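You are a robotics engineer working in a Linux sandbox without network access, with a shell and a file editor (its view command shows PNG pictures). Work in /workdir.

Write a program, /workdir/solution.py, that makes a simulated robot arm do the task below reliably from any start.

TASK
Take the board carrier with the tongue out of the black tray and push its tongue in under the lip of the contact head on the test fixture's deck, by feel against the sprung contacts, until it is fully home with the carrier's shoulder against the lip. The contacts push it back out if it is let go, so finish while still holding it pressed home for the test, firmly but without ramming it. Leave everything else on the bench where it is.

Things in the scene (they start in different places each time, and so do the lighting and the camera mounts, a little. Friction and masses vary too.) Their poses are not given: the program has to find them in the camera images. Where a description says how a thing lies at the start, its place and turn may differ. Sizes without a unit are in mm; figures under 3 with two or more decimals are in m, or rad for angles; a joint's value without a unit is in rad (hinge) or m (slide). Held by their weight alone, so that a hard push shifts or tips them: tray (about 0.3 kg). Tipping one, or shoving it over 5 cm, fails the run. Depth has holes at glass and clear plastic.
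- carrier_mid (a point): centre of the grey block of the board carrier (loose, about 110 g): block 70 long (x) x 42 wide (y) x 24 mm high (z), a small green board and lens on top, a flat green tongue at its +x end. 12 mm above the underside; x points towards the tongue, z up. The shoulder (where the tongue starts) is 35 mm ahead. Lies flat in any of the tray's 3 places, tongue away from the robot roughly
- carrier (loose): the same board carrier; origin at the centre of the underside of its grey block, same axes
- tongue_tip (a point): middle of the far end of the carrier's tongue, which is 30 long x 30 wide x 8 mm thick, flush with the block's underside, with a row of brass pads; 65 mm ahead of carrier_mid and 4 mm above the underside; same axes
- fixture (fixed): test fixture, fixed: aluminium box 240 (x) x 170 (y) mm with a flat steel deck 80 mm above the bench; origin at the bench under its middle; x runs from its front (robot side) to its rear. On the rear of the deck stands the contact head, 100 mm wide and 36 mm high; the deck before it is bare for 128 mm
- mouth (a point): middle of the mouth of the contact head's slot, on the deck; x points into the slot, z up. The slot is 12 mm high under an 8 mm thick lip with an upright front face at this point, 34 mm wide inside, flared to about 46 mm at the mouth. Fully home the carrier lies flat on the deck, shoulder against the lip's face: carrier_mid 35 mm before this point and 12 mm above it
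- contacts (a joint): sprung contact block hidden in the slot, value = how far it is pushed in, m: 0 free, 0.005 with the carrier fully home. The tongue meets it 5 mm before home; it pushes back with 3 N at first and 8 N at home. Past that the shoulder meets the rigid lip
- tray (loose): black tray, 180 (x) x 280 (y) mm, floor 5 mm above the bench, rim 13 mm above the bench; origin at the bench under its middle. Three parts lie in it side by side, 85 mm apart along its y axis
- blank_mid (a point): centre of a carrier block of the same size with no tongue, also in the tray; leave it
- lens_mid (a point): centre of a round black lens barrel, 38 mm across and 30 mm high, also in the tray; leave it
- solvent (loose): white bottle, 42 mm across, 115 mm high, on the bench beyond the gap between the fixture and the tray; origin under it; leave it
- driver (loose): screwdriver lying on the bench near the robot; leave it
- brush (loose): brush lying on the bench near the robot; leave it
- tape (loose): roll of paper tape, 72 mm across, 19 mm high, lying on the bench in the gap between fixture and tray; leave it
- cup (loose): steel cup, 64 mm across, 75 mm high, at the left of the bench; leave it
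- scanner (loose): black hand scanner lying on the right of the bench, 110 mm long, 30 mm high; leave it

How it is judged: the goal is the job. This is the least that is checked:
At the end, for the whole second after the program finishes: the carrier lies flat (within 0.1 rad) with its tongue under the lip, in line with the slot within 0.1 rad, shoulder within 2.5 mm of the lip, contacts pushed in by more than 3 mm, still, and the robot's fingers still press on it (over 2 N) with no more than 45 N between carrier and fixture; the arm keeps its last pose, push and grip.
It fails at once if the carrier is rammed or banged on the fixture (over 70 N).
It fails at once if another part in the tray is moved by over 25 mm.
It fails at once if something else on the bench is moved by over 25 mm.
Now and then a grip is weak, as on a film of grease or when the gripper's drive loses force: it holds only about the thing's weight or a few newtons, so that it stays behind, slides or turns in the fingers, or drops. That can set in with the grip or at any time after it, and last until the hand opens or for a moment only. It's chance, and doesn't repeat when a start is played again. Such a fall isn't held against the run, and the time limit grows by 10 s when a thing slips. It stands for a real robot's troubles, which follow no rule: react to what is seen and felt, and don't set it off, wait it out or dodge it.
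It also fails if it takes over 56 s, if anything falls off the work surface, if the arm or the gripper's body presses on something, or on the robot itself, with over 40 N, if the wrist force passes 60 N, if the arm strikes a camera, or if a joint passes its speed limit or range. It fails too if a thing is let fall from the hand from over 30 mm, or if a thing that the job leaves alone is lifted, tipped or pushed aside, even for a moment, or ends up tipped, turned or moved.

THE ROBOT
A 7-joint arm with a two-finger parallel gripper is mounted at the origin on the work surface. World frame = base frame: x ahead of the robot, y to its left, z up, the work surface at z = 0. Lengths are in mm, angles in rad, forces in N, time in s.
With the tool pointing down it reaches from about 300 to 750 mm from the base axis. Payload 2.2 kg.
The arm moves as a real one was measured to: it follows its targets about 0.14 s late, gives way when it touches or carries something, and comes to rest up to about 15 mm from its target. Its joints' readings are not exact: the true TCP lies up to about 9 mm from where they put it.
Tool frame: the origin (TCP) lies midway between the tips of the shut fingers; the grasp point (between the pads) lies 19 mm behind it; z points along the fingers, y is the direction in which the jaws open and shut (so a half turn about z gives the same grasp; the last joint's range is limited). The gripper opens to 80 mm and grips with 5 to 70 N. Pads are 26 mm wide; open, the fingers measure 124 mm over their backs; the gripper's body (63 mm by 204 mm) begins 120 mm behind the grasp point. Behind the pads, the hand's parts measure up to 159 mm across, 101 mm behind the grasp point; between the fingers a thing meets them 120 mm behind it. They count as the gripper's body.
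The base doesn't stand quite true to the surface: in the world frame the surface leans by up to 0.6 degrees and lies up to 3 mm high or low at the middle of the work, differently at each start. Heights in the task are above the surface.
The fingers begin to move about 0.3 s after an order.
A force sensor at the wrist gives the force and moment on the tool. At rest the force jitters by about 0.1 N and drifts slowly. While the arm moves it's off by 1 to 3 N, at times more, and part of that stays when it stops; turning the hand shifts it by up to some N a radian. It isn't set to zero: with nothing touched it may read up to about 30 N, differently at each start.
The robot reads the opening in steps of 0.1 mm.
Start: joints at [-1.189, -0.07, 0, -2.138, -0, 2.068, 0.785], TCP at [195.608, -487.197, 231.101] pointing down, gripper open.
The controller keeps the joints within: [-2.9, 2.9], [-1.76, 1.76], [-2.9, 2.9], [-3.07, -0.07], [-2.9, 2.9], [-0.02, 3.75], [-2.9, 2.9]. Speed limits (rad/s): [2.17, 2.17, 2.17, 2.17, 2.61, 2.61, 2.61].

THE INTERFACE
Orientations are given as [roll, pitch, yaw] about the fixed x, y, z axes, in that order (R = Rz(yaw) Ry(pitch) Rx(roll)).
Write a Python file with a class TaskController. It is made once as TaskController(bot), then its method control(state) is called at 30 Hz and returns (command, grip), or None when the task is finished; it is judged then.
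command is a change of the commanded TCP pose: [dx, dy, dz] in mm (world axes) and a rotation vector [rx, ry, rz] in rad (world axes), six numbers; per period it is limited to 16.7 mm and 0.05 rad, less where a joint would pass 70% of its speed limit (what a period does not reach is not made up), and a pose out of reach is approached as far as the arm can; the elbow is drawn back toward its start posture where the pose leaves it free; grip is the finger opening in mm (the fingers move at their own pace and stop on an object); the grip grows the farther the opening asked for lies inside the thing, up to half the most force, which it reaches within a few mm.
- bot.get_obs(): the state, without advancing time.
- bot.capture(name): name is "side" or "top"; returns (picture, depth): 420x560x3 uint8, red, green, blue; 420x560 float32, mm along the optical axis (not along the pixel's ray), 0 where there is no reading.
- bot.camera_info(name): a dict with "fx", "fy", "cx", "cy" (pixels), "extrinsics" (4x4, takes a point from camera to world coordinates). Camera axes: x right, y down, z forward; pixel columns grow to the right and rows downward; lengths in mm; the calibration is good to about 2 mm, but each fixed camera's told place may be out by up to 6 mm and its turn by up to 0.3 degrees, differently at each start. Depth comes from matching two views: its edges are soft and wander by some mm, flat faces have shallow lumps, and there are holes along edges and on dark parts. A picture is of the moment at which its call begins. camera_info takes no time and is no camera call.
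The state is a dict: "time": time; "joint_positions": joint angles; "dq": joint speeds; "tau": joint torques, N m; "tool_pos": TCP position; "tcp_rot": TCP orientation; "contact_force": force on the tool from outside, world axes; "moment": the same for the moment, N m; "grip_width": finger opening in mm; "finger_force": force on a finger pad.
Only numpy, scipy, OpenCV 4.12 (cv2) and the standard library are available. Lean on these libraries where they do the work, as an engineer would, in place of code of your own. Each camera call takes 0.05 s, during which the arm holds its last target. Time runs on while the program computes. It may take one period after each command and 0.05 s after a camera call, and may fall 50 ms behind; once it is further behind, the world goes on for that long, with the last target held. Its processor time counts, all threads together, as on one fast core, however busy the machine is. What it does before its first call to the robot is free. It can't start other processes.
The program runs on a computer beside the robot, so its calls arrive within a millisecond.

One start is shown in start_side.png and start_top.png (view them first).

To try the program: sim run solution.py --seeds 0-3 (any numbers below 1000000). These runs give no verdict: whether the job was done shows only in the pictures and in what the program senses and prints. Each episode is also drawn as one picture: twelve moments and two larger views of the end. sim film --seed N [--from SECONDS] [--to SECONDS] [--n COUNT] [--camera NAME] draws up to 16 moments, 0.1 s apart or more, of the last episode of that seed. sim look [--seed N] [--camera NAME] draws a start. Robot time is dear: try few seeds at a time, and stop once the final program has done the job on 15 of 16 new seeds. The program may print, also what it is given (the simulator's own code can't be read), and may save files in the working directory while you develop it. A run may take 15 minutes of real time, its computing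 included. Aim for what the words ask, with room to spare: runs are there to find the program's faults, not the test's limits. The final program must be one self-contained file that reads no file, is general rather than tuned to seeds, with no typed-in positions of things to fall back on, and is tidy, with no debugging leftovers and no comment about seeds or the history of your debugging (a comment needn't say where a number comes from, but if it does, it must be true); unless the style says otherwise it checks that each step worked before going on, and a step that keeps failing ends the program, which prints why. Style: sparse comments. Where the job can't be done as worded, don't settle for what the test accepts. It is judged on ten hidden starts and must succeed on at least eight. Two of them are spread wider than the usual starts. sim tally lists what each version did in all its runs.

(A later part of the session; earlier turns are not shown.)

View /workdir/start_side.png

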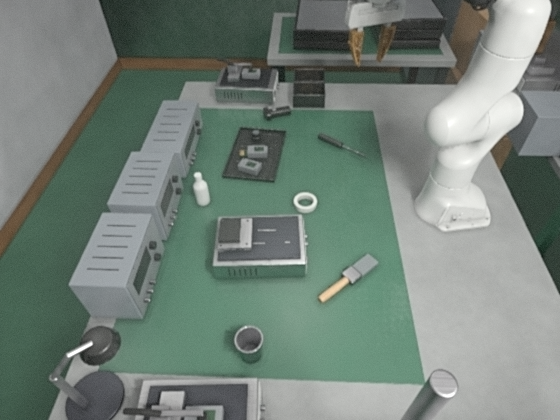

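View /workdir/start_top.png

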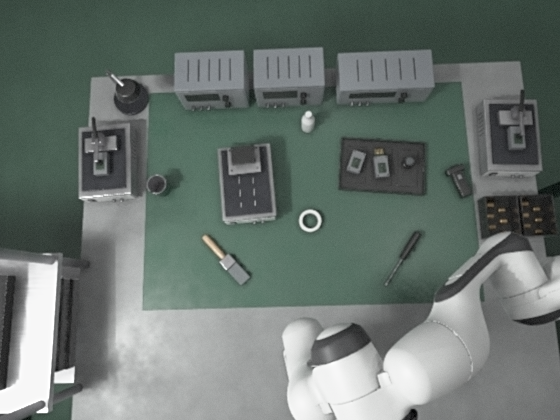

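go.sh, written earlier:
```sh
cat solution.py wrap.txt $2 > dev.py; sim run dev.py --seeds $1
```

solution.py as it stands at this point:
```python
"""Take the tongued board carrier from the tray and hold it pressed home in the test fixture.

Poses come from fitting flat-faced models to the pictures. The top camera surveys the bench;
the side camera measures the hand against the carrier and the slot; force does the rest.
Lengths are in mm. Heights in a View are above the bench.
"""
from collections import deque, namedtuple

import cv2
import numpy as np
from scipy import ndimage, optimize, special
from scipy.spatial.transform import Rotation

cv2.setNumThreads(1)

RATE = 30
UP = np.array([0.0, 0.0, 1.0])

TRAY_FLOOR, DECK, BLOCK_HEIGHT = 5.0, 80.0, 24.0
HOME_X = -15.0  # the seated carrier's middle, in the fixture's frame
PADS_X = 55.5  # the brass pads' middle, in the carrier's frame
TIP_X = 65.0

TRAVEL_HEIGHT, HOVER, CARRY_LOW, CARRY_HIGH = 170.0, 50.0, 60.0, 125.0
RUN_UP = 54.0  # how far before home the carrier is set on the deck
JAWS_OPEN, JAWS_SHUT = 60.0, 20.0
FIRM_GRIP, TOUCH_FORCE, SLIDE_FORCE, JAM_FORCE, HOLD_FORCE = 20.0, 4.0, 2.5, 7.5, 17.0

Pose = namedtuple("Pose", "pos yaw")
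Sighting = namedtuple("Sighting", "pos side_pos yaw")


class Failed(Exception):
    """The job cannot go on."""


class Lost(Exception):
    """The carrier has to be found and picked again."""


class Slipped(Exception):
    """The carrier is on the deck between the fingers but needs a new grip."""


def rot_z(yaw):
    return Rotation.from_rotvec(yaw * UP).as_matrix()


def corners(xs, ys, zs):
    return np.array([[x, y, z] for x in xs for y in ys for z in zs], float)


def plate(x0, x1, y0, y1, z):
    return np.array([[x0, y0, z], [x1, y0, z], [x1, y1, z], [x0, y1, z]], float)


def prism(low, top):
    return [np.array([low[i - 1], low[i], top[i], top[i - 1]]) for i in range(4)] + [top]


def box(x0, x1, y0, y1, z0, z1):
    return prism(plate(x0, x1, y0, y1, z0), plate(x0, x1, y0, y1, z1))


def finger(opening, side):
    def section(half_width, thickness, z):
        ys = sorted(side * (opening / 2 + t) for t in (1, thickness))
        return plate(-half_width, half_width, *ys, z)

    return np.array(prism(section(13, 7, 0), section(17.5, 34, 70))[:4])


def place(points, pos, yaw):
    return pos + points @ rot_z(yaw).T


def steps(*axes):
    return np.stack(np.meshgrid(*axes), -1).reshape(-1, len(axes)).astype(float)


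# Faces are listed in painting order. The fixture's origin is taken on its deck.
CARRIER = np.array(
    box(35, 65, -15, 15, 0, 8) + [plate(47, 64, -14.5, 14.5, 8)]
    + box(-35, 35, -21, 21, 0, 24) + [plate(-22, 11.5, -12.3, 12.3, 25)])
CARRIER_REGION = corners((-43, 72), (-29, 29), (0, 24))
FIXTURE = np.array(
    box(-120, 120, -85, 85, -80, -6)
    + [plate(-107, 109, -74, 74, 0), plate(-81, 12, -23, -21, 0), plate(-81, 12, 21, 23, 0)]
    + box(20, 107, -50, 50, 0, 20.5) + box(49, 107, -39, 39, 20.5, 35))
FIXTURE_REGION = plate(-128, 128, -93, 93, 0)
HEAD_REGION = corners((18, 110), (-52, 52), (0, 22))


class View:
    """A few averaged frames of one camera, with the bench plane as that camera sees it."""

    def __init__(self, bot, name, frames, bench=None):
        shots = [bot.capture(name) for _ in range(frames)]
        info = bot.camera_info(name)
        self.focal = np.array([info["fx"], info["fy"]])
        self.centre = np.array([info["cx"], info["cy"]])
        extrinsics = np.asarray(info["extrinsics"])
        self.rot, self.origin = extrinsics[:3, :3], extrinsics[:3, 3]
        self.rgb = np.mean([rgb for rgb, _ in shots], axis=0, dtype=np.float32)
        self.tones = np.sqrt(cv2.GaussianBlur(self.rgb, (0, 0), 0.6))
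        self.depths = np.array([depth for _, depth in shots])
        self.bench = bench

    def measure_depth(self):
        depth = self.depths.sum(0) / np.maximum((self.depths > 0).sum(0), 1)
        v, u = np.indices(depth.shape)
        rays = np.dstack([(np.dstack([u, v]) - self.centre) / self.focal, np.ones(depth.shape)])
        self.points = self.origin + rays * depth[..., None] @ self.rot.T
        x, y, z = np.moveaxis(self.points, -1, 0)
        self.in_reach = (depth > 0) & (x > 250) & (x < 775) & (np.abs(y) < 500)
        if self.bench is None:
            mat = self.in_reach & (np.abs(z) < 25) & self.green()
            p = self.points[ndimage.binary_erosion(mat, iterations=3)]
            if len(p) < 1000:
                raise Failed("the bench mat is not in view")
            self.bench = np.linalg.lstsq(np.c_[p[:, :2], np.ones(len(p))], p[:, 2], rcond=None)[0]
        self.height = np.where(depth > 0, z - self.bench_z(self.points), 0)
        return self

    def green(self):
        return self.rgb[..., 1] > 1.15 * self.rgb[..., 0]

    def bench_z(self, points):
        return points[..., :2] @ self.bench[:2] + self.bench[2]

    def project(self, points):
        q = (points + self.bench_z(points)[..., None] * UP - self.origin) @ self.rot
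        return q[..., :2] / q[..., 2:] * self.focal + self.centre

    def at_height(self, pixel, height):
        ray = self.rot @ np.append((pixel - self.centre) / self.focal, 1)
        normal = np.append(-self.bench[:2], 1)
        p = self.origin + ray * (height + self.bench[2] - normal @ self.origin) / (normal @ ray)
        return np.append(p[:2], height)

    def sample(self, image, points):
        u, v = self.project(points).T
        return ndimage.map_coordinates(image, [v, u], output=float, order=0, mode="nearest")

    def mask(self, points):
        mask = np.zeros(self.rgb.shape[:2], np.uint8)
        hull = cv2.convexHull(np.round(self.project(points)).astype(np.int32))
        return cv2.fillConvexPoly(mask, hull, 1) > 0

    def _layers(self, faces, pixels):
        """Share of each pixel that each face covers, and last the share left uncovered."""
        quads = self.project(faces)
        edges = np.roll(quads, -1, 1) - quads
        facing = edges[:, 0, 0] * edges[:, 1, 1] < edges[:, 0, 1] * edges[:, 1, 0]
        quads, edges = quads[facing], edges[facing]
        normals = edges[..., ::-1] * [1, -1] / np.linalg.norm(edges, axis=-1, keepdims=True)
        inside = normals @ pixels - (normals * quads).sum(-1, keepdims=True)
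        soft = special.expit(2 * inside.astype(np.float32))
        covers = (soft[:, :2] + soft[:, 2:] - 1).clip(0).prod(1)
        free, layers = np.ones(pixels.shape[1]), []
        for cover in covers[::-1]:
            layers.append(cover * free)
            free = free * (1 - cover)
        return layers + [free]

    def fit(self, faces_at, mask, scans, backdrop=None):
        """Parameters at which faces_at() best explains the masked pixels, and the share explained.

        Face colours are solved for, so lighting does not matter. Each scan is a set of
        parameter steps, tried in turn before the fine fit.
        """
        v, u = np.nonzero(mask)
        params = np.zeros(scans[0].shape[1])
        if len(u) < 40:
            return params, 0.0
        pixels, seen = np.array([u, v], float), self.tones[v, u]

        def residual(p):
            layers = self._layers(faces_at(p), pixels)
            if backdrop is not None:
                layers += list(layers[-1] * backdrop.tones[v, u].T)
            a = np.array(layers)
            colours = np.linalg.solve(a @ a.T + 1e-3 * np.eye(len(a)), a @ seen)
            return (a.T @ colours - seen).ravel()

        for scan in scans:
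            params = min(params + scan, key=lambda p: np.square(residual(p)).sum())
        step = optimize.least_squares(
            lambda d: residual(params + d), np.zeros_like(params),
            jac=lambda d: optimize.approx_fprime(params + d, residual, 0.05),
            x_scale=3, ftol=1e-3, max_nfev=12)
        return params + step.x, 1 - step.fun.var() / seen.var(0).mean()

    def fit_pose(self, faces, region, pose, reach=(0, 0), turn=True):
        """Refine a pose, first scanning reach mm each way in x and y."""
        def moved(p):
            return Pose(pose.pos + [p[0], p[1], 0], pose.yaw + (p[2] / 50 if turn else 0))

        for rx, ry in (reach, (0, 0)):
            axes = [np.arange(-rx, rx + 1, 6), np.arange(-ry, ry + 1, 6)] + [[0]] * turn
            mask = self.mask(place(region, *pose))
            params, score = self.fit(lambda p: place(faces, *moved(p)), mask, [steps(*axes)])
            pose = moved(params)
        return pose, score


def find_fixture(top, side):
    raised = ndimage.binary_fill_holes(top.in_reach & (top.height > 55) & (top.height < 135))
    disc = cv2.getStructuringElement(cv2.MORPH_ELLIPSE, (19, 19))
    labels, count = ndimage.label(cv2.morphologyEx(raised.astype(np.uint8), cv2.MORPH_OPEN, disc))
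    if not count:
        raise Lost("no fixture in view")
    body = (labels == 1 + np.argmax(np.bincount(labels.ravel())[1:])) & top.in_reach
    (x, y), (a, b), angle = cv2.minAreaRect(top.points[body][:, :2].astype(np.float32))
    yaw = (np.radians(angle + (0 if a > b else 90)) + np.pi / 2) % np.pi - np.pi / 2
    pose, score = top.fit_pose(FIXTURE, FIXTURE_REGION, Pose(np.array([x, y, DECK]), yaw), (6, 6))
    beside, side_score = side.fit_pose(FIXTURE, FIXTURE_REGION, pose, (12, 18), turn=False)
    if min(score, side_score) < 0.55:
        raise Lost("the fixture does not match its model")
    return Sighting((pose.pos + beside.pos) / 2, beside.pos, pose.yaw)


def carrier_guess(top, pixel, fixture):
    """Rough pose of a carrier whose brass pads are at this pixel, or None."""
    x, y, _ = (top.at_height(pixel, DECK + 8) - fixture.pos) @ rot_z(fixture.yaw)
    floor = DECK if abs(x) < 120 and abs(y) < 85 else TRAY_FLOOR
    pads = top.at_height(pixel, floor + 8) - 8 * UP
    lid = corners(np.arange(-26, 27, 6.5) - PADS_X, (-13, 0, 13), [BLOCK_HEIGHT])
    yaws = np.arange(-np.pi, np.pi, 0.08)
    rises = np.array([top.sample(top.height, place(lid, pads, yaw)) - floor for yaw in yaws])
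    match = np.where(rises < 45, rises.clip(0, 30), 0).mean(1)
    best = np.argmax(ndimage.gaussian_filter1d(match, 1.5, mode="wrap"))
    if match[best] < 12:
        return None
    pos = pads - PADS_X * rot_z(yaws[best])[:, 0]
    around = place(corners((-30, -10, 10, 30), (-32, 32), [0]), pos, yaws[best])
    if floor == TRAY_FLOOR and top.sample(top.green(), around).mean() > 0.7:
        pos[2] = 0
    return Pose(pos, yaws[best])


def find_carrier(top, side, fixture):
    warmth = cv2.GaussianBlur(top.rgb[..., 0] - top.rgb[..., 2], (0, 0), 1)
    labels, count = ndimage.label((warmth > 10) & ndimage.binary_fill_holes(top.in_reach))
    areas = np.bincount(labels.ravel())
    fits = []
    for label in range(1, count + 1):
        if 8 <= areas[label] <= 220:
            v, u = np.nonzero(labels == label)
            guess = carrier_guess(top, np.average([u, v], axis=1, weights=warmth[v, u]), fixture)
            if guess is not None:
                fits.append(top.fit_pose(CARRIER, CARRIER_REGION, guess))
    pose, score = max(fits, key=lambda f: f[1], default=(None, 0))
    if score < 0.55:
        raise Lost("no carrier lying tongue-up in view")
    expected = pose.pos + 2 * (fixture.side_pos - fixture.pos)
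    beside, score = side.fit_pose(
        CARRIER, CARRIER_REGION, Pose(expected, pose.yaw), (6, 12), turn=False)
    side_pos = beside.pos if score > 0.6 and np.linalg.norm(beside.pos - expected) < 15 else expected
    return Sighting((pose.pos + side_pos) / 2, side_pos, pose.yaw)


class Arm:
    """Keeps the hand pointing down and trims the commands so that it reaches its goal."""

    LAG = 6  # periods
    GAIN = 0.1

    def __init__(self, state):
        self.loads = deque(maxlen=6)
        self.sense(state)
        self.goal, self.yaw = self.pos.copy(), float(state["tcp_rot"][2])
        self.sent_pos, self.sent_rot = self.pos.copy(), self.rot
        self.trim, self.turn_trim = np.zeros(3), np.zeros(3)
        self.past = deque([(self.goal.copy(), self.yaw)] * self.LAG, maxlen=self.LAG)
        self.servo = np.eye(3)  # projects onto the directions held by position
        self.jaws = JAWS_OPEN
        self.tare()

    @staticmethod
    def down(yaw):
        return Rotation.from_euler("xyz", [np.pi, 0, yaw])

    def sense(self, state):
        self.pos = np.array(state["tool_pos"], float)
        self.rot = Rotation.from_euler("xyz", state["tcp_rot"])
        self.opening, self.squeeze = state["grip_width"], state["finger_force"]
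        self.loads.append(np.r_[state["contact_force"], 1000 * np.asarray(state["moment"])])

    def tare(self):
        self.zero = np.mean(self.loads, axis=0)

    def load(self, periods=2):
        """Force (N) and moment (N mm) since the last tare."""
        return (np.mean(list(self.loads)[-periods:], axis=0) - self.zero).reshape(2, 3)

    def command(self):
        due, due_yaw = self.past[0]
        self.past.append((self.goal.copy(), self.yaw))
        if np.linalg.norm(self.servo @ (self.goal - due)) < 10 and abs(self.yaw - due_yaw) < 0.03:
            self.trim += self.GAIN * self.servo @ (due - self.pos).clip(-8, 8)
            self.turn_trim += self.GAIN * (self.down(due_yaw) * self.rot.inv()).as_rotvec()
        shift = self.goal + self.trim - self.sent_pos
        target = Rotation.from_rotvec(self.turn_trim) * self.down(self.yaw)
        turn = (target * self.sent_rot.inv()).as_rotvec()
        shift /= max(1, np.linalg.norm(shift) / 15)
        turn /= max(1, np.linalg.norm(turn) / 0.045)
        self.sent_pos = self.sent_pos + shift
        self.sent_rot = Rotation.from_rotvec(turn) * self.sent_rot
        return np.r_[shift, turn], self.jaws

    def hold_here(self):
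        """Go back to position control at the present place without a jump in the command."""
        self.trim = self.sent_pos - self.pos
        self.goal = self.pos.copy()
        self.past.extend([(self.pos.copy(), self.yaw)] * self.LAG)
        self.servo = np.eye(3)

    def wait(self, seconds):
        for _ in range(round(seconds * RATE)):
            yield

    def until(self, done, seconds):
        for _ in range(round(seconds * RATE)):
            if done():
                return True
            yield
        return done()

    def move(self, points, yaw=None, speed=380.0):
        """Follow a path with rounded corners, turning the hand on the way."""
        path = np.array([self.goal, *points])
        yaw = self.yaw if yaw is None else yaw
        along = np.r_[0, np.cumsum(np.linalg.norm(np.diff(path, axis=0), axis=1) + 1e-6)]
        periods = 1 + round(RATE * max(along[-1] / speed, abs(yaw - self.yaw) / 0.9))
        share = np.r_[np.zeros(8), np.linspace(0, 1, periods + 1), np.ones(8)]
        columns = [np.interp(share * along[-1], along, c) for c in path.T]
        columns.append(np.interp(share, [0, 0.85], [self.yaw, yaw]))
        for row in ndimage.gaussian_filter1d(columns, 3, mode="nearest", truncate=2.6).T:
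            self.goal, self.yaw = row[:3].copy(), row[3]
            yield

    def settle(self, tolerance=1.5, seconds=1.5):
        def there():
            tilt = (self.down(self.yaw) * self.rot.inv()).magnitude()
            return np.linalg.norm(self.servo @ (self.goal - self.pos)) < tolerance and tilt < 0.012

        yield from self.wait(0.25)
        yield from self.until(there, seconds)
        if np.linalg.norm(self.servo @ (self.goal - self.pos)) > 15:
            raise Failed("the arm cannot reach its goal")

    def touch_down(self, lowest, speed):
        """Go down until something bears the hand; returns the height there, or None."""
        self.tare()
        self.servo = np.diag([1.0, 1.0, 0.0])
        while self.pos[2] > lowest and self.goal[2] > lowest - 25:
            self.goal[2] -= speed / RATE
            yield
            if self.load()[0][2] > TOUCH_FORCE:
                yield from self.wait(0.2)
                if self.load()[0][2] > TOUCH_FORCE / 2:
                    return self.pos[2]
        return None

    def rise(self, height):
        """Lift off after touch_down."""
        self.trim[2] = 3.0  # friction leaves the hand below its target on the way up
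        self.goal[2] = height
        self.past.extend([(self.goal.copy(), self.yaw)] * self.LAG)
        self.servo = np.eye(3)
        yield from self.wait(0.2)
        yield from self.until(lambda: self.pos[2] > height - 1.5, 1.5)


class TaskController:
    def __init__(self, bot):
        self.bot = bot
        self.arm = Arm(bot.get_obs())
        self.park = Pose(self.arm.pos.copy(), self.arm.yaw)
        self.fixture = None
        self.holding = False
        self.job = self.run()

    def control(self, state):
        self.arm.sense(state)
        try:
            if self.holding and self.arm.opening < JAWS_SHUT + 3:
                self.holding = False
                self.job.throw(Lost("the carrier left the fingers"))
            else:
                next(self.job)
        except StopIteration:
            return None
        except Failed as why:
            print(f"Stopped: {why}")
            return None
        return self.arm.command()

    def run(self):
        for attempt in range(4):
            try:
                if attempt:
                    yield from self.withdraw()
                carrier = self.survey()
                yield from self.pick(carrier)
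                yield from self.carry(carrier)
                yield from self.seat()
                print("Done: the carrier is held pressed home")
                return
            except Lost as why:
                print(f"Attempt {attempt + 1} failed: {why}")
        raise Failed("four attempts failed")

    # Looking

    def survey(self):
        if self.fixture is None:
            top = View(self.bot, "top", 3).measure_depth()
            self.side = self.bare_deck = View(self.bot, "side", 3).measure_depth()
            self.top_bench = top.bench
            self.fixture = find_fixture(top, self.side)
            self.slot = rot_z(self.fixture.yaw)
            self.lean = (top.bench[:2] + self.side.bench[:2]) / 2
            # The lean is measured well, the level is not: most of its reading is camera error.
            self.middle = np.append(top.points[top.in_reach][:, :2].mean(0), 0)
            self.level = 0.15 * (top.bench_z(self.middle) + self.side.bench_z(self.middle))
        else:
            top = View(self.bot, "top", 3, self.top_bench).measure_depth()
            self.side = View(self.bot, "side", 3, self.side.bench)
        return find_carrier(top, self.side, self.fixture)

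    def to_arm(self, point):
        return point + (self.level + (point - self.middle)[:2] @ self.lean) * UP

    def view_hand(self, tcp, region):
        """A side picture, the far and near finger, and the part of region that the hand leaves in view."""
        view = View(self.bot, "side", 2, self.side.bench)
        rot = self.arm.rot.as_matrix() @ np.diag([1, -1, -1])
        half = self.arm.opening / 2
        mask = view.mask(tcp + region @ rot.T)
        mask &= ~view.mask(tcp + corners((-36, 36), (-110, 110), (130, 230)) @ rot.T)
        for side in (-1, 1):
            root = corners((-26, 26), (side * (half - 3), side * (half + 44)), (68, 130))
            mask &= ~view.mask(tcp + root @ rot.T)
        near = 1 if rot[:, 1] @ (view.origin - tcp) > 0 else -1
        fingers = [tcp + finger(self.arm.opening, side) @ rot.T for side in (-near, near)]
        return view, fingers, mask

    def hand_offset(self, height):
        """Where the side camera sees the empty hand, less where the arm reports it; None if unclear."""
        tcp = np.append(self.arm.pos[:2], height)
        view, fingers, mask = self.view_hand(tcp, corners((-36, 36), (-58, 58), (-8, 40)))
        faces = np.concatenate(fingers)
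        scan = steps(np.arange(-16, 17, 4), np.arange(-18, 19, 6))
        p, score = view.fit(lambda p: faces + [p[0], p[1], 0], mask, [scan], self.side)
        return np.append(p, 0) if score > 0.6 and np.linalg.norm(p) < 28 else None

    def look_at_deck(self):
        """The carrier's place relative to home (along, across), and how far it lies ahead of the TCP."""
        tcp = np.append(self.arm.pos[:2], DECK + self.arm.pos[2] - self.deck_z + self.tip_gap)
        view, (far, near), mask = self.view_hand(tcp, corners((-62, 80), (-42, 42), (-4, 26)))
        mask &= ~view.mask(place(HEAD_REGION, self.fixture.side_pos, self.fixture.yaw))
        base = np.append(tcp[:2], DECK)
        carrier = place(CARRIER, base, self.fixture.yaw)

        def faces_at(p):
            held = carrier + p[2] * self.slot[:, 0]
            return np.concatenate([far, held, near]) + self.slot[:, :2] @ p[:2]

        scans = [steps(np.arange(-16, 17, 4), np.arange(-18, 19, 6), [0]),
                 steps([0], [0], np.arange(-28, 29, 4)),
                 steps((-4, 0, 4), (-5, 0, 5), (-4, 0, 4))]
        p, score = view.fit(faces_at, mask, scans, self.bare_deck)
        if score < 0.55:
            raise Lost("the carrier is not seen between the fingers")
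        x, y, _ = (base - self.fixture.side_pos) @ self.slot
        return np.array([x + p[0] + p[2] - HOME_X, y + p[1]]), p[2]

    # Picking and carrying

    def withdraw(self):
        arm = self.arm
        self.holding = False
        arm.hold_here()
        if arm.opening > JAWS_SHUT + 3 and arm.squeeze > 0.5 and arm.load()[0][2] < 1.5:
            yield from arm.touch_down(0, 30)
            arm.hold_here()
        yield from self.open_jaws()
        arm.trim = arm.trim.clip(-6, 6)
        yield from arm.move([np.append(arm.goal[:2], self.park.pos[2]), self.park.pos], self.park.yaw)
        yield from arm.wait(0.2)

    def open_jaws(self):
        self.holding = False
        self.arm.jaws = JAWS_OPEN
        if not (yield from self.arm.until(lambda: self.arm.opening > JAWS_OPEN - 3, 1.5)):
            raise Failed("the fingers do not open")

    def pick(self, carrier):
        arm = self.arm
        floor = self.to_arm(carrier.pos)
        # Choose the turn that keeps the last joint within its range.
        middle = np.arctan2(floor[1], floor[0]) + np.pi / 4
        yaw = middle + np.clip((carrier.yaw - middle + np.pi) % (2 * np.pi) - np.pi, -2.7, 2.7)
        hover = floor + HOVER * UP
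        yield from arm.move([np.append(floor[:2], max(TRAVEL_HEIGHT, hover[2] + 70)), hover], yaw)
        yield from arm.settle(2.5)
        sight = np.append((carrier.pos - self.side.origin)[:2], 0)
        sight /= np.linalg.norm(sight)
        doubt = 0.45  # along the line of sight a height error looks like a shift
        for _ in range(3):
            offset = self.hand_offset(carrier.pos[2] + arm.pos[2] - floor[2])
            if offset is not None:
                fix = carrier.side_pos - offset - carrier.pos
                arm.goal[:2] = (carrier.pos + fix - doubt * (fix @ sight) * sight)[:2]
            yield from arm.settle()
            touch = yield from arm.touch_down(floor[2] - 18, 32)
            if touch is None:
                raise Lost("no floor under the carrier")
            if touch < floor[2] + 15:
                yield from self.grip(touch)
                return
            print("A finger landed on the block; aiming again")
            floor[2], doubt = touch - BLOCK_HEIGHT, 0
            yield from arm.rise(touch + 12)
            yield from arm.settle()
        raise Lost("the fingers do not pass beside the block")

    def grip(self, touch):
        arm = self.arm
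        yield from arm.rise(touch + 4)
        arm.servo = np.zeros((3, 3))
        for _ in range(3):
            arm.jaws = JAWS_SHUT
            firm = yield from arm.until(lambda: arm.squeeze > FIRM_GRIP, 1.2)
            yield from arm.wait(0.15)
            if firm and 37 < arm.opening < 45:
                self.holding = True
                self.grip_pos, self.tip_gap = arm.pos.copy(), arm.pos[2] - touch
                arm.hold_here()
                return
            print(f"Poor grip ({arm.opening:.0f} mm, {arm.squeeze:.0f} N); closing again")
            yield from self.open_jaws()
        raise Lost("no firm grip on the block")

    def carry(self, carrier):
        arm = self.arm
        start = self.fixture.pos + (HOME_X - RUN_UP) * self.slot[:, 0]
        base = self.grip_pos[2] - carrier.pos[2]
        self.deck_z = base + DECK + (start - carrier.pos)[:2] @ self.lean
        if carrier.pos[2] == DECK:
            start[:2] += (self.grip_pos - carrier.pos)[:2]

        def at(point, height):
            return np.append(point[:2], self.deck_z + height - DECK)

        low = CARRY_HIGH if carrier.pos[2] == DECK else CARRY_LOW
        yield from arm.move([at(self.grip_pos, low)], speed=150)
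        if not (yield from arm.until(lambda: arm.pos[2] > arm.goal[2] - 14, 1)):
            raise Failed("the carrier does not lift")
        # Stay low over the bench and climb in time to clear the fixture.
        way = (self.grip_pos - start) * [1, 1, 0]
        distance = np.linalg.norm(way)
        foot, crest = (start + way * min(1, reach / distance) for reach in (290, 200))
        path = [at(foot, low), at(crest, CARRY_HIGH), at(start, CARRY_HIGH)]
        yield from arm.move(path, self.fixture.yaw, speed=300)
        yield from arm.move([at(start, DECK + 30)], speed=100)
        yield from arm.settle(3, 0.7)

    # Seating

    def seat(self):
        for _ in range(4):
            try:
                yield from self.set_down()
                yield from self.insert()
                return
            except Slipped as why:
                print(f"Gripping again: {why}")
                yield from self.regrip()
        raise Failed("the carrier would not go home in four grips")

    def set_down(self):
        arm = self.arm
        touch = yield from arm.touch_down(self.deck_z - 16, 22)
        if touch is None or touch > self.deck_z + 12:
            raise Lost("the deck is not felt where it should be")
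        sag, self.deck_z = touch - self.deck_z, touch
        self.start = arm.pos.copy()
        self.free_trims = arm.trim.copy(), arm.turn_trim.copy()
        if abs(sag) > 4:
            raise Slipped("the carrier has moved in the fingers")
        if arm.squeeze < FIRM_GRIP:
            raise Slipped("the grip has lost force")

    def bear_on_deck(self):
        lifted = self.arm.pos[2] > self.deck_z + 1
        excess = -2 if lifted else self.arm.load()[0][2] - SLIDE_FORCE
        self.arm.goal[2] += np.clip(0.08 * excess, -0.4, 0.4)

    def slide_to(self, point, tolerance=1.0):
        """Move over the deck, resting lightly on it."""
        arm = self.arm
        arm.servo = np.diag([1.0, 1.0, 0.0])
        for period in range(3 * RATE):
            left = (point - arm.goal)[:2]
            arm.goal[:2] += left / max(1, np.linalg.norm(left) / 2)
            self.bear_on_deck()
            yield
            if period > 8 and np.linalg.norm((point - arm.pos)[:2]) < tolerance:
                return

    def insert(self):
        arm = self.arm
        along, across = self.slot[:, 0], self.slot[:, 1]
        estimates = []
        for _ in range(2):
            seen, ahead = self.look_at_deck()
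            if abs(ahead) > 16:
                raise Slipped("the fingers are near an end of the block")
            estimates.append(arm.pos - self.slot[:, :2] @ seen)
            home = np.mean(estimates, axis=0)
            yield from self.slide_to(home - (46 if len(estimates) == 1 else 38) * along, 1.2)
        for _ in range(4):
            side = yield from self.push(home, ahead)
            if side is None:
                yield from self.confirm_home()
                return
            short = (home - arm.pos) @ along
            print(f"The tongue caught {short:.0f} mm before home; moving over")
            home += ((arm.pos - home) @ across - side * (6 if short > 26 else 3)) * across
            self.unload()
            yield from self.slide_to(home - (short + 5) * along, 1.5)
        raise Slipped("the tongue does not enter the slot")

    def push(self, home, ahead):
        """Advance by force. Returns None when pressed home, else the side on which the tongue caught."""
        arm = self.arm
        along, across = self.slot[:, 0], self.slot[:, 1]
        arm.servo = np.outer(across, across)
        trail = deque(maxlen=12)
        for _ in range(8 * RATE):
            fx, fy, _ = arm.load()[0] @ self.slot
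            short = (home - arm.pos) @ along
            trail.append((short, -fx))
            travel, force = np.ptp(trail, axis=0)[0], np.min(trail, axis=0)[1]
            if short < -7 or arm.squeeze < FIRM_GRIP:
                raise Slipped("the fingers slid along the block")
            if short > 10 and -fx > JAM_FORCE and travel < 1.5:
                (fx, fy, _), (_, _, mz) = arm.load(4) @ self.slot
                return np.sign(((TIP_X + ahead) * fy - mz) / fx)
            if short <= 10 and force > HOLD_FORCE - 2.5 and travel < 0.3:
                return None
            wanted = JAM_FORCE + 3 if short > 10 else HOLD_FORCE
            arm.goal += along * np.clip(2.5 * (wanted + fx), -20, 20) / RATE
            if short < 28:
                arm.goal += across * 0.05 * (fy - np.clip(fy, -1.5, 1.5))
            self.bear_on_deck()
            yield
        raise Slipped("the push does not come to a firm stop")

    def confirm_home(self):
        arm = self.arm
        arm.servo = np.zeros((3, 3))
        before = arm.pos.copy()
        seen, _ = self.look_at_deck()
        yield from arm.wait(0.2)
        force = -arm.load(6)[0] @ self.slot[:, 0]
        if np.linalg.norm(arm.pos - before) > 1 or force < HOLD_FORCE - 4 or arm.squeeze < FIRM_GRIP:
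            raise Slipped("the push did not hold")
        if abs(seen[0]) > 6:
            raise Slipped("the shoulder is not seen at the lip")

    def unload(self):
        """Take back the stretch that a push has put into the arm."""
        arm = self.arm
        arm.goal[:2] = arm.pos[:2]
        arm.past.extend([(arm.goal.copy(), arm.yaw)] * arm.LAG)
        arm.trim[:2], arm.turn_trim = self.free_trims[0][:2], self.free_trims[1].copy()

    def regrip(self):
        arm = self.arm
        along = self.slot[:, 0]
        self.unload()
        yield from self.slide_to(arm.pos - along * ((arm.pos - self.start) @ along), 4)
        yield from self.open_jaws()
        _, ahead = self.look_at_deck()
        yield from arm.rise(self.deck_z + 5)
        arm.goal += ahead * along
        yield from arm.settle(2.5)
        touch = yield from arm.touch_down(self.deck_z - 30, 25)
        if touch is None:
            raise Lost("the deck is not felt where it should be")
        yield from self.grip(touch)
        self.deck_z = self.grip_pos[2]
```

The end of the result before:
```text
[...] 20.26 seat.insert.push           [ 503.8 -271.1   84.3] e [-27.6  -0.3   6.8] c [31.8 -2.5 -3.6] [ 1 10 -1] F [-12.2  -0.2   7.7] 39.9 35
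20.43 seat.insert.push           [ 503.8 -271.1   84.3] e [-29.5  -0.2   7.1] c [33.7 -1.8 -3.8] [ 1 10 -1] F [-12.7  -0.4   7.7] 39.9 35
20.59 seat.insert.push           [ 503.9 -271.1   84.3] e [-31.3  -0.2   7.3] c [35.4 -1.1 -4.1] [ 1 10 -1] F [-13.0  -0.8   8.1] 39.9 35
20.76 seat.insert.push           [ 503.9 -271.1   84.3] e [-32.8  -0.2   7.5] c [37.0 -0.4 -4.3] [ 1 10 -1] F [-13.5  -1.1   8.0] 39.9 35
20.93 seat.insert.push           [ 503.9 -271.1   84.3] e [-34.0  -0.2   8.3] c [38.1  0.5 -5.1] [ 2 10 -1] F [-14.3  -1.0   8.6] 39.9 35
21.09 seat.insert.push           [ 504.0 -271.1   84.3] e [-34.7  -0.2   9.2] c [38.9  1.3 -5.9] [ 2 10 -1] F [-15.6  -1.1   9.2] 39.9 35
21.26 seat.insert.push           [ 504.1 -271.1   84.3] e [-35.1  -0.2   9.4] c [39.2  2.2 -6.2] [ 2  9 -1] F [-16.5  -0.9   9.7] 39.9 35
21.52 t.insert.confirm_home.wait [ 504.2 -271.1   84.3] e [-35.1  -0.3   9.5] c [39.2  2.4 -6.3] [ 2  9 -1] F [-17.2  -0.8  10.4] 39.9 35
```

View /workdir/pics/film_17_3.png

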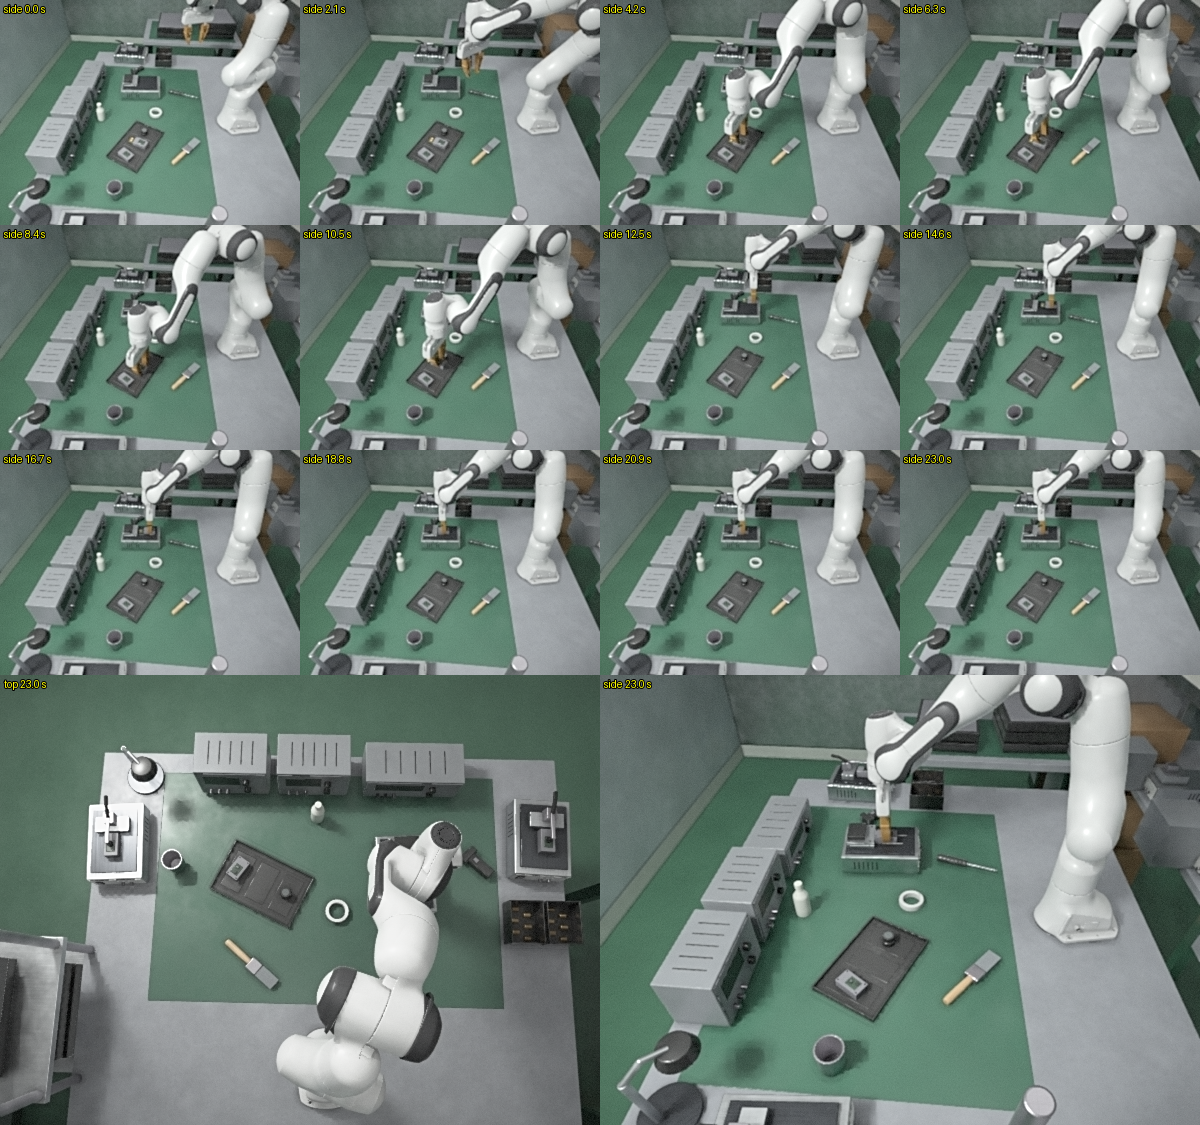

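```bash
cd /workdir; python3 - <<'E'
s=open('solution.py').read()
def rep(a,b):
    global s
    assert s.count(a)==1,a
    s=s.replace(a,b)
rep("""        self.loads = deque(maxlen=6)
        self.sense(state)""","""        self.loads, self.track = deque(maxlen=6), deque(maxlen=4)
        self.sense(state)""")
rep("""        self.rot = Rotation.from_euler("xyz", state["tcp_rot"])
""","""        self.track.append(self.pos)
        self.rot = Rotation.from_euler("xyz", state["tcp_rot"])
""")
rep("""        if np.linalg.norm(self.servo @ (self.goal - due)) < 10 and abs(self.yaw - due_yaw) < 0.03:
""","""        slow_goal = np.linalg.norm(self.servo @ (self.goal - due)) < 10 and abs(self.yaw - due_yaw) < 0.03
        if slow_goal and np.linalg.norm(self.servo @ (self.pos - self.track[0])) < 3:
""")
rep('''    def hold_here(self):
        """Go back to position control at the present place without a jump in the command."""
        self.trim = self.sent_pos - self.pos
        self.goal = self.pos.copy()
        self.past.extend([(self.pos.copy(), self.yaw)] * self.LAG)
        self.servo = np.eye(3)
''','''    def aim(self, goal):
        self.goal = np.array(goal)
        self.past.extend([(self.goal.copy(), self.yaw)] * self.LAG)

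    def hold_here(self):
        """Go back to position control at the present place without a jump in the command."""
        self.trim, self.servo = self.sent_pos - self.pos, np.eye(3)
        self.aim(self.pos)
''')
rep('''    def move(self, points, yaw=None, speed=380.0):
        """Follow a path with rounded corners, turning the hand on the way."""
        path = np.array([self.goal, *points])
        yaw = self.yaw if yaw is None else yaw
        along = np.r_[0, np.cumsum(np.linalg.norm(np.diff(path, axis=0), axis=1) + 1e-6)]
        periods = 1 + round(RATE * max(along[-1] / speed, abs(yaw - self.yaw) / 0.9))
        share = np.r_[np.zeros(8), np.linspace(0, 1, periods + 1), np.ones(8)]
        columns = [np.interp(share * along[-1], along, c) for c in path.T]
''','''    def move(self, points, speeds, yaw=None):
        """Follow a path with rounded corners, turning the hand on the way."""
        self.servo = np.eye(3)
        path = np.array([self.goal, *points])
        yaw = self.yaw if yaw is None else yaw
        times = np.r_[0, np.cumsum(np.linalg.norm(np.diff(path, axis=0), axis=1) / speeds + 1e-6)]
        periods = 1 + round(RATE * max(times[-1], abs(yaw - self.yaw) / 0.9))
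        share = np.r_[np.zeros(8), np.linspace(0, 1, periods + 1), np.ones(8)]
        columns = [np.interp(share * times[-1], times, c) for c in path.T]
''')
rep("""        self.goal[2] = height
        self.past.extend([(self.goal.copy(), self.yaw)] * self.LAG)
""","""        self.aim(np.append(self.goal[:2], height))
""")
rep("""        arm.hold_here()
        if arm.opening > JAWS_SHUT + 3 and arm.squeeze > 0.5 and arm.load()[0][2] < 1.5:
            yield from arm.touch_down(0, 30)
            arm.hold_here()
        yield from self.open_jaws()
        arm.trim = arm.trim.clip(-6, 6)
        yield from arm.move([np.append(arm.goal[:2], self.park.pos[2]), self.park.pos], self.park.yaw)
""","""        if arm.opening > JAWS_SHUT + 3:
            yield from self.open_jaws()
        arm.jaws = JAWS_OPEN
        above = np.append(arm.goal[:2], TRAVEL_HEIGHT + 20)
        yield from arm.move([above, self.park.pos], (200, FAST), self.park.yaw)
""")
rep("""        yield from arm.move([np.append(floor[:2], max(TRAVEL_HEIGHT, hover[2] + 70)), hover], yaw)
""","""        above = np.append(floor[:2], max(TRAVEL_HEIGHT, hover[2] + 60))
        yield from arm.move([above, hover + 30 * UP, hover], (FAST, 250, 90), yaw)
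""")
rep("""        floor = self.to_arm(carrier.pos)
""","""        behind = GRIP_X * rot_z(carrier.yaw)[:, 0]
        floor = self.to_arm(carrier.pos + behind)
""")
rep("""                arm.goal[:2] = (carrier.pos + fix - doubt * (fix @ sight) * sight)[:2]
""","""                arm.aim(np.append((floor + fix - doubt * (fix @ sight) * sight)[:2], arm.goal[2]))
""")
rep("""        yield from arm.settle(2.5)
        sight""","""        yield from arm.settle(4)
        sight""")
rep("""            yield from arm.settle()
            touch""","""            yield from arm.settle(2)
            touch""")
rep("""            yield from arm.rise(touch + 12)
            yield from arm.settle()""","""            yield from arm.rise(touch + 15)
            yield from arm.settle(4)""")
rep("def settle(self, tolerance=1.5, seconds=1.5)","def settle(self, tolerance, seconds=1.5)")
rep("arm.move([at(self.grip_pos, low)], speed=150)","arm.move([at(self.grip_pos, low)], 150)")
rep("""        path = [at(foot, low), at(crest, CARRY_HIGH), at(start, CARRY_HIGH)]
        yield from arm.move(path, self.fixture.yaw, speed=300)
        yield from arm.move([at(start, DECK + 30)], speed=100)
        yield from arm.settle(3, 0.7)
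""","""        path = [at(foot, low), at(crest, CARRY_HIGH), at(start, CARRY_HIGH), at(start, DECK + 28)]
        yield from arm.move(path, (300, 300, 260, 50), self.fixture.yaw)
        yield from arm.settle(3, 1)
        self.run_up = start
""")
rep("""        self.start = arm.pos.copy()
""","")
rep("""            raise Lost("the carrier is not seen between the fingers")""","""            raise Slipped("the carrier is not seen between the fingers")""")
rep("""            if abs(ahead) > 16:""","""            if not -9 < ahead < 18:""")
rep("""        trail = deque(maxlen=12)
""","""        trail, spring_met = deque(maxlen=10), None
""")
rep("""            if short < -7 or arm.squeeze < FIRM_GRIP:
                raise Slipped("the fingers slid along the block")
""","""            if short < -9 or arm.squeeze < FIRM_GRIP:
                raise Slipped("the fingers slid along the block")
            if spring_met is None and short < 10 and -fx > TOUCH_FORCE:
                spring_met = short
""")
rep("""travel < 0.3:
                return None""","""travel < 0.3:
                if spring_met - short < 1.8:
                    raise Slipped("a hard stop came without the contacts giving way")
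                return None""")
rep("np.clip(2.5 * (wanted + fx), -20, 20)","np.clip(3 * (wanted + fx), -22, 22)")
rep("""        arm.goal[:2] = arm.pos[:2]
        arm.past.extend([(arm.goal.copy(), arm.yaw)] * arm.LAG)
""","""        arm.aim(np.append(arm.pos[:2], arm.goal[2]))
""")
rep("""        yield from self.slide_to(arm.pos - along * ((arm.pos - self.start) @ along), 4)
        yield from self.open_jaws()
        _, ahead = self.look_at_deck()
        yield from arm.rise(self.deck_z + 5)
        arm.goal += ahead * along
""","""        # Come off the contacts first, or they would shoot the carrier out.
        yield from self.slide_to(arm.pos - along * np.clip((arm.pos - self.run_up) @ along, 0, 20), 4)
        yield from self.open_jaws()
        try:
            _, ahead = self.look_at_deck()
        except Slipped as why:
            raise Lost(why) from why
        arm.goal += (ahead + GRIP_X) * along
        yield from arm.rise(self.deck_z + 5)
""")
rep("""JAWS_OPEN, JAWS_SHUT = 60.0, 20.0
""","""JAWS_OPEN, JAWS_SHUT = 60.0, 20.0
GRIP_X = -4.0  # along the block; keeps the fingers clear of the lip
FAST = 380.0
""")
open('solution.py','w').write(s)
E
sh go.sh 4-13 | grep -v drawn
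```

```text
seed 4: ran (35.18 s, 1.48 s of it while the program computed)
  peaks (forces smoothed over 0.04 s; joint_speed as a share of its limit): {'wrist_N': 17.87, 'joint_speed': 0.23}
  printed:
      t=0.0 fixture [592.  230.8  80. ] -0.3 carrier [ 540.4 -267.4    5. ] -0.3
      t=3.7 hand [4.5 2.5 0. ] 0.91
      t=13.9 sag 0.3 gap 4.6
      t=13.9 deck [-50.9   0.9] ahead 6.6 score 0.94 home@ [481.7 395.4] arm [430.8 396.3]
      t=15.3 deck [-45.6  -0.5] ahead 6.5 score 0.94 home@ [481.8 394.9] arm [436.2 394.4]
    Gripping again: the carrier is not seen between the fingers
      t=21.6 deck [-16.6  -0.8] ahead 7.2 score 0.73 home@ [481.7 394.5] arm [465.  393.7]
      t=25.1 sag -0.1 gap 6.7
      t=25.1 deck [-15.8   3.3] ahead -1.6 score 0.67 home@ [488.9 393.4] arm [473.1 396.8]
      t=28.3 deck [-47.4  -3.9] ahead -0.9 score 0.90 home@ [489.2 395.7] arm [441.8 391.8]
      t=33.4 deck [ 5.  -1.7] ahead -0.2 score 0.58 home@ [489.3 395.2] arm [494.3 393.5]
    Done: the carrier is held pressed home
      END 19048 t=33.8 F [-16.4   2.9   5.5] tilt [ 3.3 11.5  3.6] w 39.794000000000004 sq 35
seed 5: ran (27.07 s, 0.81 s of it while the program computed)
  peaks (forces smoothed over 0.04 s; joint_speed as a share of its limit): {'wrist_N': 18.95, 'joint_speed': 0.45}
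  printed:
      t=0.0 fixture [ 531.8 -237.6   80. ] -0.15 carrier [570.9 285.    5. ] -0.25
      t=5.0 hand [-4.8  6.3  0. ] 0.98
      t=15.0 sag 0.7 gap 3.4
      t=15.0 deck [-48.1   1.4] ahead -2.7 score 0.92 home@ [ 543.6 -154.9] arm [ 495.5 -153.5]
      t=17.3 deck [-45.   -0.2] ahead -1.2 score 0.92 home@ [ 543.7 -154.1] arm [ 498.7 -154.3]
    The tongue caught 14 mm before home; moving over
      t=25.4 deck [ 0.8 -5.5] ahead 3.9 score 0.92 home@ [ 545.1 -157.2] arm [ 545.9 -162.7]
    Done: the carrier is held pressed home
      END 19106 t=25.7 F [-16.7   5.3   4.5] tilt [ 7.  10.9 -1.9] w 39.895 sq 35
seed 6: ran (26.63 s, 1.4 s of it while the program computed)
  peaks (forces smoothed over 0.04 s; joint_speed as a share of its limit): {'wrist_N': 18.74, 'joint_speed': 0.23}
  printed:
      t=0.0 fixture [566.  219.2  80. ] -0.09 carrier [ 533.6 -220.2    5. ] -0.7
      t=3.6 hand [0.2 6.9 0. ] 0.88
      t=13.2 sag 2.0 gap 3.7
      t=13.2 deck [-53.5   8.7] ahead -11.6 score 0.93 home@ [531.7 259.1] arm [478.2 267.8]
    Gripping again: the fingers are near an end of the block
      t=14.2 deck [-51.    6.2] ahead 5.5 score 0.93 home@ [528.3 259.9] arm [477.2 266.1]
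      t=18.2 sag -0.1 gap 2.7
      t=18.2 deck [-50.7   9.2] ahead -6.5 score 0.93 home@ [530.  259.6] arm [479.3 268.8]
      t=19.4 deck [-45.4  -0.8] ahead -6.1 score 0.91 home@ [530.1 261.2] arm [484.7 260.5]
      t=24.7 deck [ 1.9 -0.8] ahead 4.4 score 0.73 home@ [530.2 260.7] arm [532.2 259.9]
    Done: the carrier is held pressed home
      END 22830 t=25.1 F [-17.4   1.1   5.1] tilt [-0.6 12.3  1.9] w 39.895 sq 35
seed 7: ran (29.32 s, 1.16 s of it while the program computed)
  peaks (forces smoothed over 0.04 s; joint_speed as a share of its limit): {'wrist_N': 19.29, 'joint_speed': 0.41}
  printed:
      t=0.0 fixture [ 550.  -198.6   80. ] -0.19 carrier [451.6 232.7   5. ] -0.13
      t=4.4 hand [-3.7  4.5  0. ] 0.98
      t=15.8 sag 0.7 gap 3.5
      t=15.8 deck [-47.2   6.8] ahead 14.2 score 0.86 home@ [557.7 -96.8] arm [510.4 -90. ]
      t=17.3 deck [-47.2  -0.6] ahead -12.5 score 0.87 home@ [558.4 -95.2] arm [511.2 -95.8]
    Gripping again: the fingers are near an end of the block
      t=18.4 deck [-46.7  -0.1] ahead -8.0 score 0.85 home@ [555.6 -92.7] arm [508.9 -92.7]
      t=22.0 sag -0.1 gap 5.1
      t=22.0 deck [-46.5   0.3] ahead -7.4 score 0.86 home@ [544.3 -96. ] arm [497.8 -95.6]
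      t=22.5 deck [-46.5   0.4] ahead -7.3 score 0.86 home@ [544.3 -96. ] arm [497.8 -95.6]
      t=27.6 deck [-1.6 -2.2] ahead -11.2 score 0.82 home@ [549.7 -95.1] arm [548.1 -97.3]
    Done: the carrier is held pressed home
      END 17088 t=27.9 F [-17.1   5.2   5.5] tilt [ 4.  12.7 -1. ] w 39.794000000000004 sq 35
seed 8: stopped at 56.00 s: out of time (56.0 s, 1.0 s of it while the program computed)
  peaks (forces smoothed over 0.04 s; joint_speed as a share of its limit): {'wrist_N': 9.37, 'joint_speed': 0.27}
  printed:
      t=0.0 fixture [550.5 265.4  80. ] 0.2 carrier [ 562.6 -321.1    5. ] -0.27
      t=3.5 hand [-2.1 -2.5  0. ] 0.85
      t=14.2 sag 0.5 gap 4.0
      t=14.2 deck [-38.6  17.6] ahead 4.0 score 0.87 home@ [563.8 133.4] arm [525.1 151. ]
      t=17.4 deck [-51.6  -4.2] ahead 6.1 score 0.86 home@ [568.  137.9] arm [516.4 133.6]
    The tongue caught 17 mm before home; moving over
    Gripping again: the fingers slid along the block
      t=26.2 deck [-12.5  12.3] ahead 5.2 score 0.84 home@ [563.8 134.3] arm [551.3 146.6]
      t=29.6 sag -0.1 gap 6.5
      t=29.6 deck [-14.3  15.6] ahead 1.4 score 0.86 home@ [575.  132.8] arm [560.7 148.5]
      t=31.5 deck [-42.3   6.6] ahead -2.2 score 0.91 home@ [572.3 125.6] arm [530.  132.2]
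    The tongue caught 19 mm before home; moving over
    The tongue caught 19 mm before home; moving over
    Gripping again: the fingers slid along the block
      t=48.8 deck [-12.7  12.5] ahead 0.0 score 0.85 home@ [571.5 133.2] arm [558.8 145.7]
      t=52.1 sag -0.2 gap 5.9
      t=52.1 deck [-14.1  15.6] ahead 0.6 score 0.85 home@ [574.  132.5] arm [559.8 148.1]
      t=54.0 deck [-42.7   6.2] ahead -1.8 score 0.91 home@ [571.8 126.2] arm [529.1 132.4]
seed 9: ran (24.58 s, 0.62 s of it while the program computed)
  peaks (forces smoothed over 0.04 s; joint_speed as a share of its limit): {'wrist_N': 17.68, 'joint_speed': 0.4}
  printed:
      t=0.0 fixture [ 584.4 -193.9   80. ] 0.19 carrier [618.4  81.    5. ] -0.56
      t=4.1 hand [-2.  15.9  0. ] 0.89
      t=13.7 sag 0.9 gap 3.3
      t=13.7 deck [-42.4   8.4] ahead 2.7 score 0.88 home@ [ 512.1 -309.6] arm [ 469.8 -301.2]
      t=14.8 deck [-45.6   4.3] ahead 3.7 score 0.91 home@ [ 511.5 -312.8] arm [ 465.9 -308.5]
    The tongue caught 13 mm before home; moving over
      t=22.9 deck [-0.1  2.2] ahead 6.0 score 0.85 home@ [ 513.9 -307.9] arm [ 513.8 -305.7]
    Done: the carrier is held pressed home
      END 20103 t=23.2 F [-16.6  -3.9   3.5] tilt [-1.2 10.9 -0.7] w 39.895 sq 35
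seed 10: ran (21.39 s, 0.86 s of it while the program computed)
  peaks (forces smoothed over 0.04 s; joint_speed as a share of its limit): {'wrist_N': 18.23, 'joint_speed': 0.36}
  printed:
      t=0.0 fixture [595.3 210.2  80. ] -0.25 carrier [ 471.8 -399.2    5. ] 0.15
      t=3.2 hand [ 0.5 11.3  0. ] 0.84
      t=13.6 sag -1.6 gap 3.9
      t=13.6 deck [-54.6   5.9] ahead 1.9 score 0.95 home@ [511.7 346. ] arm [457.1 351.9]
      t=14.9 deck [-45.5  -0.4] ahead 3.2 score 0.93 home@ [511.3 345.2] arm [465.8 344.8]
      t=19.7 deck [ 3.2 -1.6] ahead 2.5 score 0.81 home@ [512.1 346.2] arm [515.2 344.6]
    Done: the carrier is held pressed home
      END 22763 t=20.0 F [-17.    3.6   5.1] tilt [ 3.5 11.5  3.9] w 39.895 sq 35
seed 11: ran (27.67 s, 0.97 s of it while the program computed)
  peaks (forces smoothed over 0.04 s; joint_speed as a share of its limit): {'wrist_N': 17.71, 'joint_speed': 0.31}
  printed:
      t=0.0 fixture [535.1 231.3  80. ] -0.33 carrier [ 428.1 -213.     5. ] -0.04
      t=3.5 hand [ 5.1 -8.3  0. ] 0.96
    A finger landed on the block; aiming again
      t=5.8 hand [3.8 3.3 0. ] 0.94
      t=15.8 sag 0.7 gap 3.9
      t=15.8 deck [-62.1  11.5] ahead 8.2 score 0.90 home@ [425.8 381.9] arm [363.7 393.4]
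      t=17.8 deck [-41.3 -10.6] ahead 1.7 score 0.90 home@ [421.7 391.5] arm [380.3 380.9]
    The tongue caught 10 mm before home; moving over
      t=25.9 deck [ 3.7 -3.9] ahead -2.4 score 0.77 home@ [425.6 391.7] arm [429.3 387.8]
    Done: the carrier is held pressed home
      END 18210 t=26.3 F [-16.1   5.7   3.9] tilt [3.9 8.9 1. ] w 39.592 sq 35
seed 12: ran (23.84 s, 0.57 s of it while the program computed)
  peaks (forces smoothed over 0.04 s; joint_speed as a share of its limit): {'wrist_N': 23.25, 'joint_speed': 0.44}
  printed:
      t=0.0 fixture [ 555.3 -243.3   80. ] -0.23 carrier [442.7 281.3   5. ] 0.11
      t=4.4 hand [-3.5  1.8  0. ] 0.96
      t=15.2 sag 2.6 gap 3.8
      t=15.2 deck [-54.4  13.8] ahead 6.7 score 0.90 home@ [ 584.1 -127.4] arm [ 529.7 -113.6]
      t=17.4 deck [-45.4  -1.5] ahead 4.9 score 0.92 home@ [ 584.6 -125.6] arm [ 539.2 -127.1]
      t=22.2 deck [0.3 2.6] ahead -8.1 score 0.90 home@ [ 582.8 -129.7] arm [ 583.1 -127. ]
    Done: the carrier is held pressed home
      END 19090 t=22.5 F [-17.4   5.8  12.5] tilt [ 7.  10.6 -0.9] w 39.39 sq 35
seed 13: ran (25.9 s, 0.67 s of it while the program computed)
  peaks (forces smoothed over 0.04 s; joint_speed as a share of its limit): {'wrist_N': 20.11, 'joint_speed': 0.45}
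  printed:
      t=0.0 fixture [ 535.3 -190.7   80. ] -0.17 carrier [529.8 264.7   5. ] -0.42
      t=4.9 hand [-7.8  4.3  0. ] 0.91
      t=14.8 sag 0.8 gap 3.4
      t=14.8 deck [-47.1   1.4] ahead 8.2 score 0.90 home@ [ 538.1 -100.2] arm [491.  -98.8]
      t=16.3 deck [-47.2   1.4] ahead 8.0 score 0.91 home@ [ 538.5 -100.7] arm [491.3 -99.3]
    The tongue caught 12 mm before home; moving over
      t=24.2 deck [  2.1 -10.7] ahead 3.6 score 0.88 home@ [540.7 -99.7] arm [ 542.7 -110.5]
    Done: the carrier is held pressed home
      END 22363 t=24.6 F [-17.4   5.    4.6] tilt [ 6.2 12.2 -0.8] w 39.895 sq 35
10 run
```

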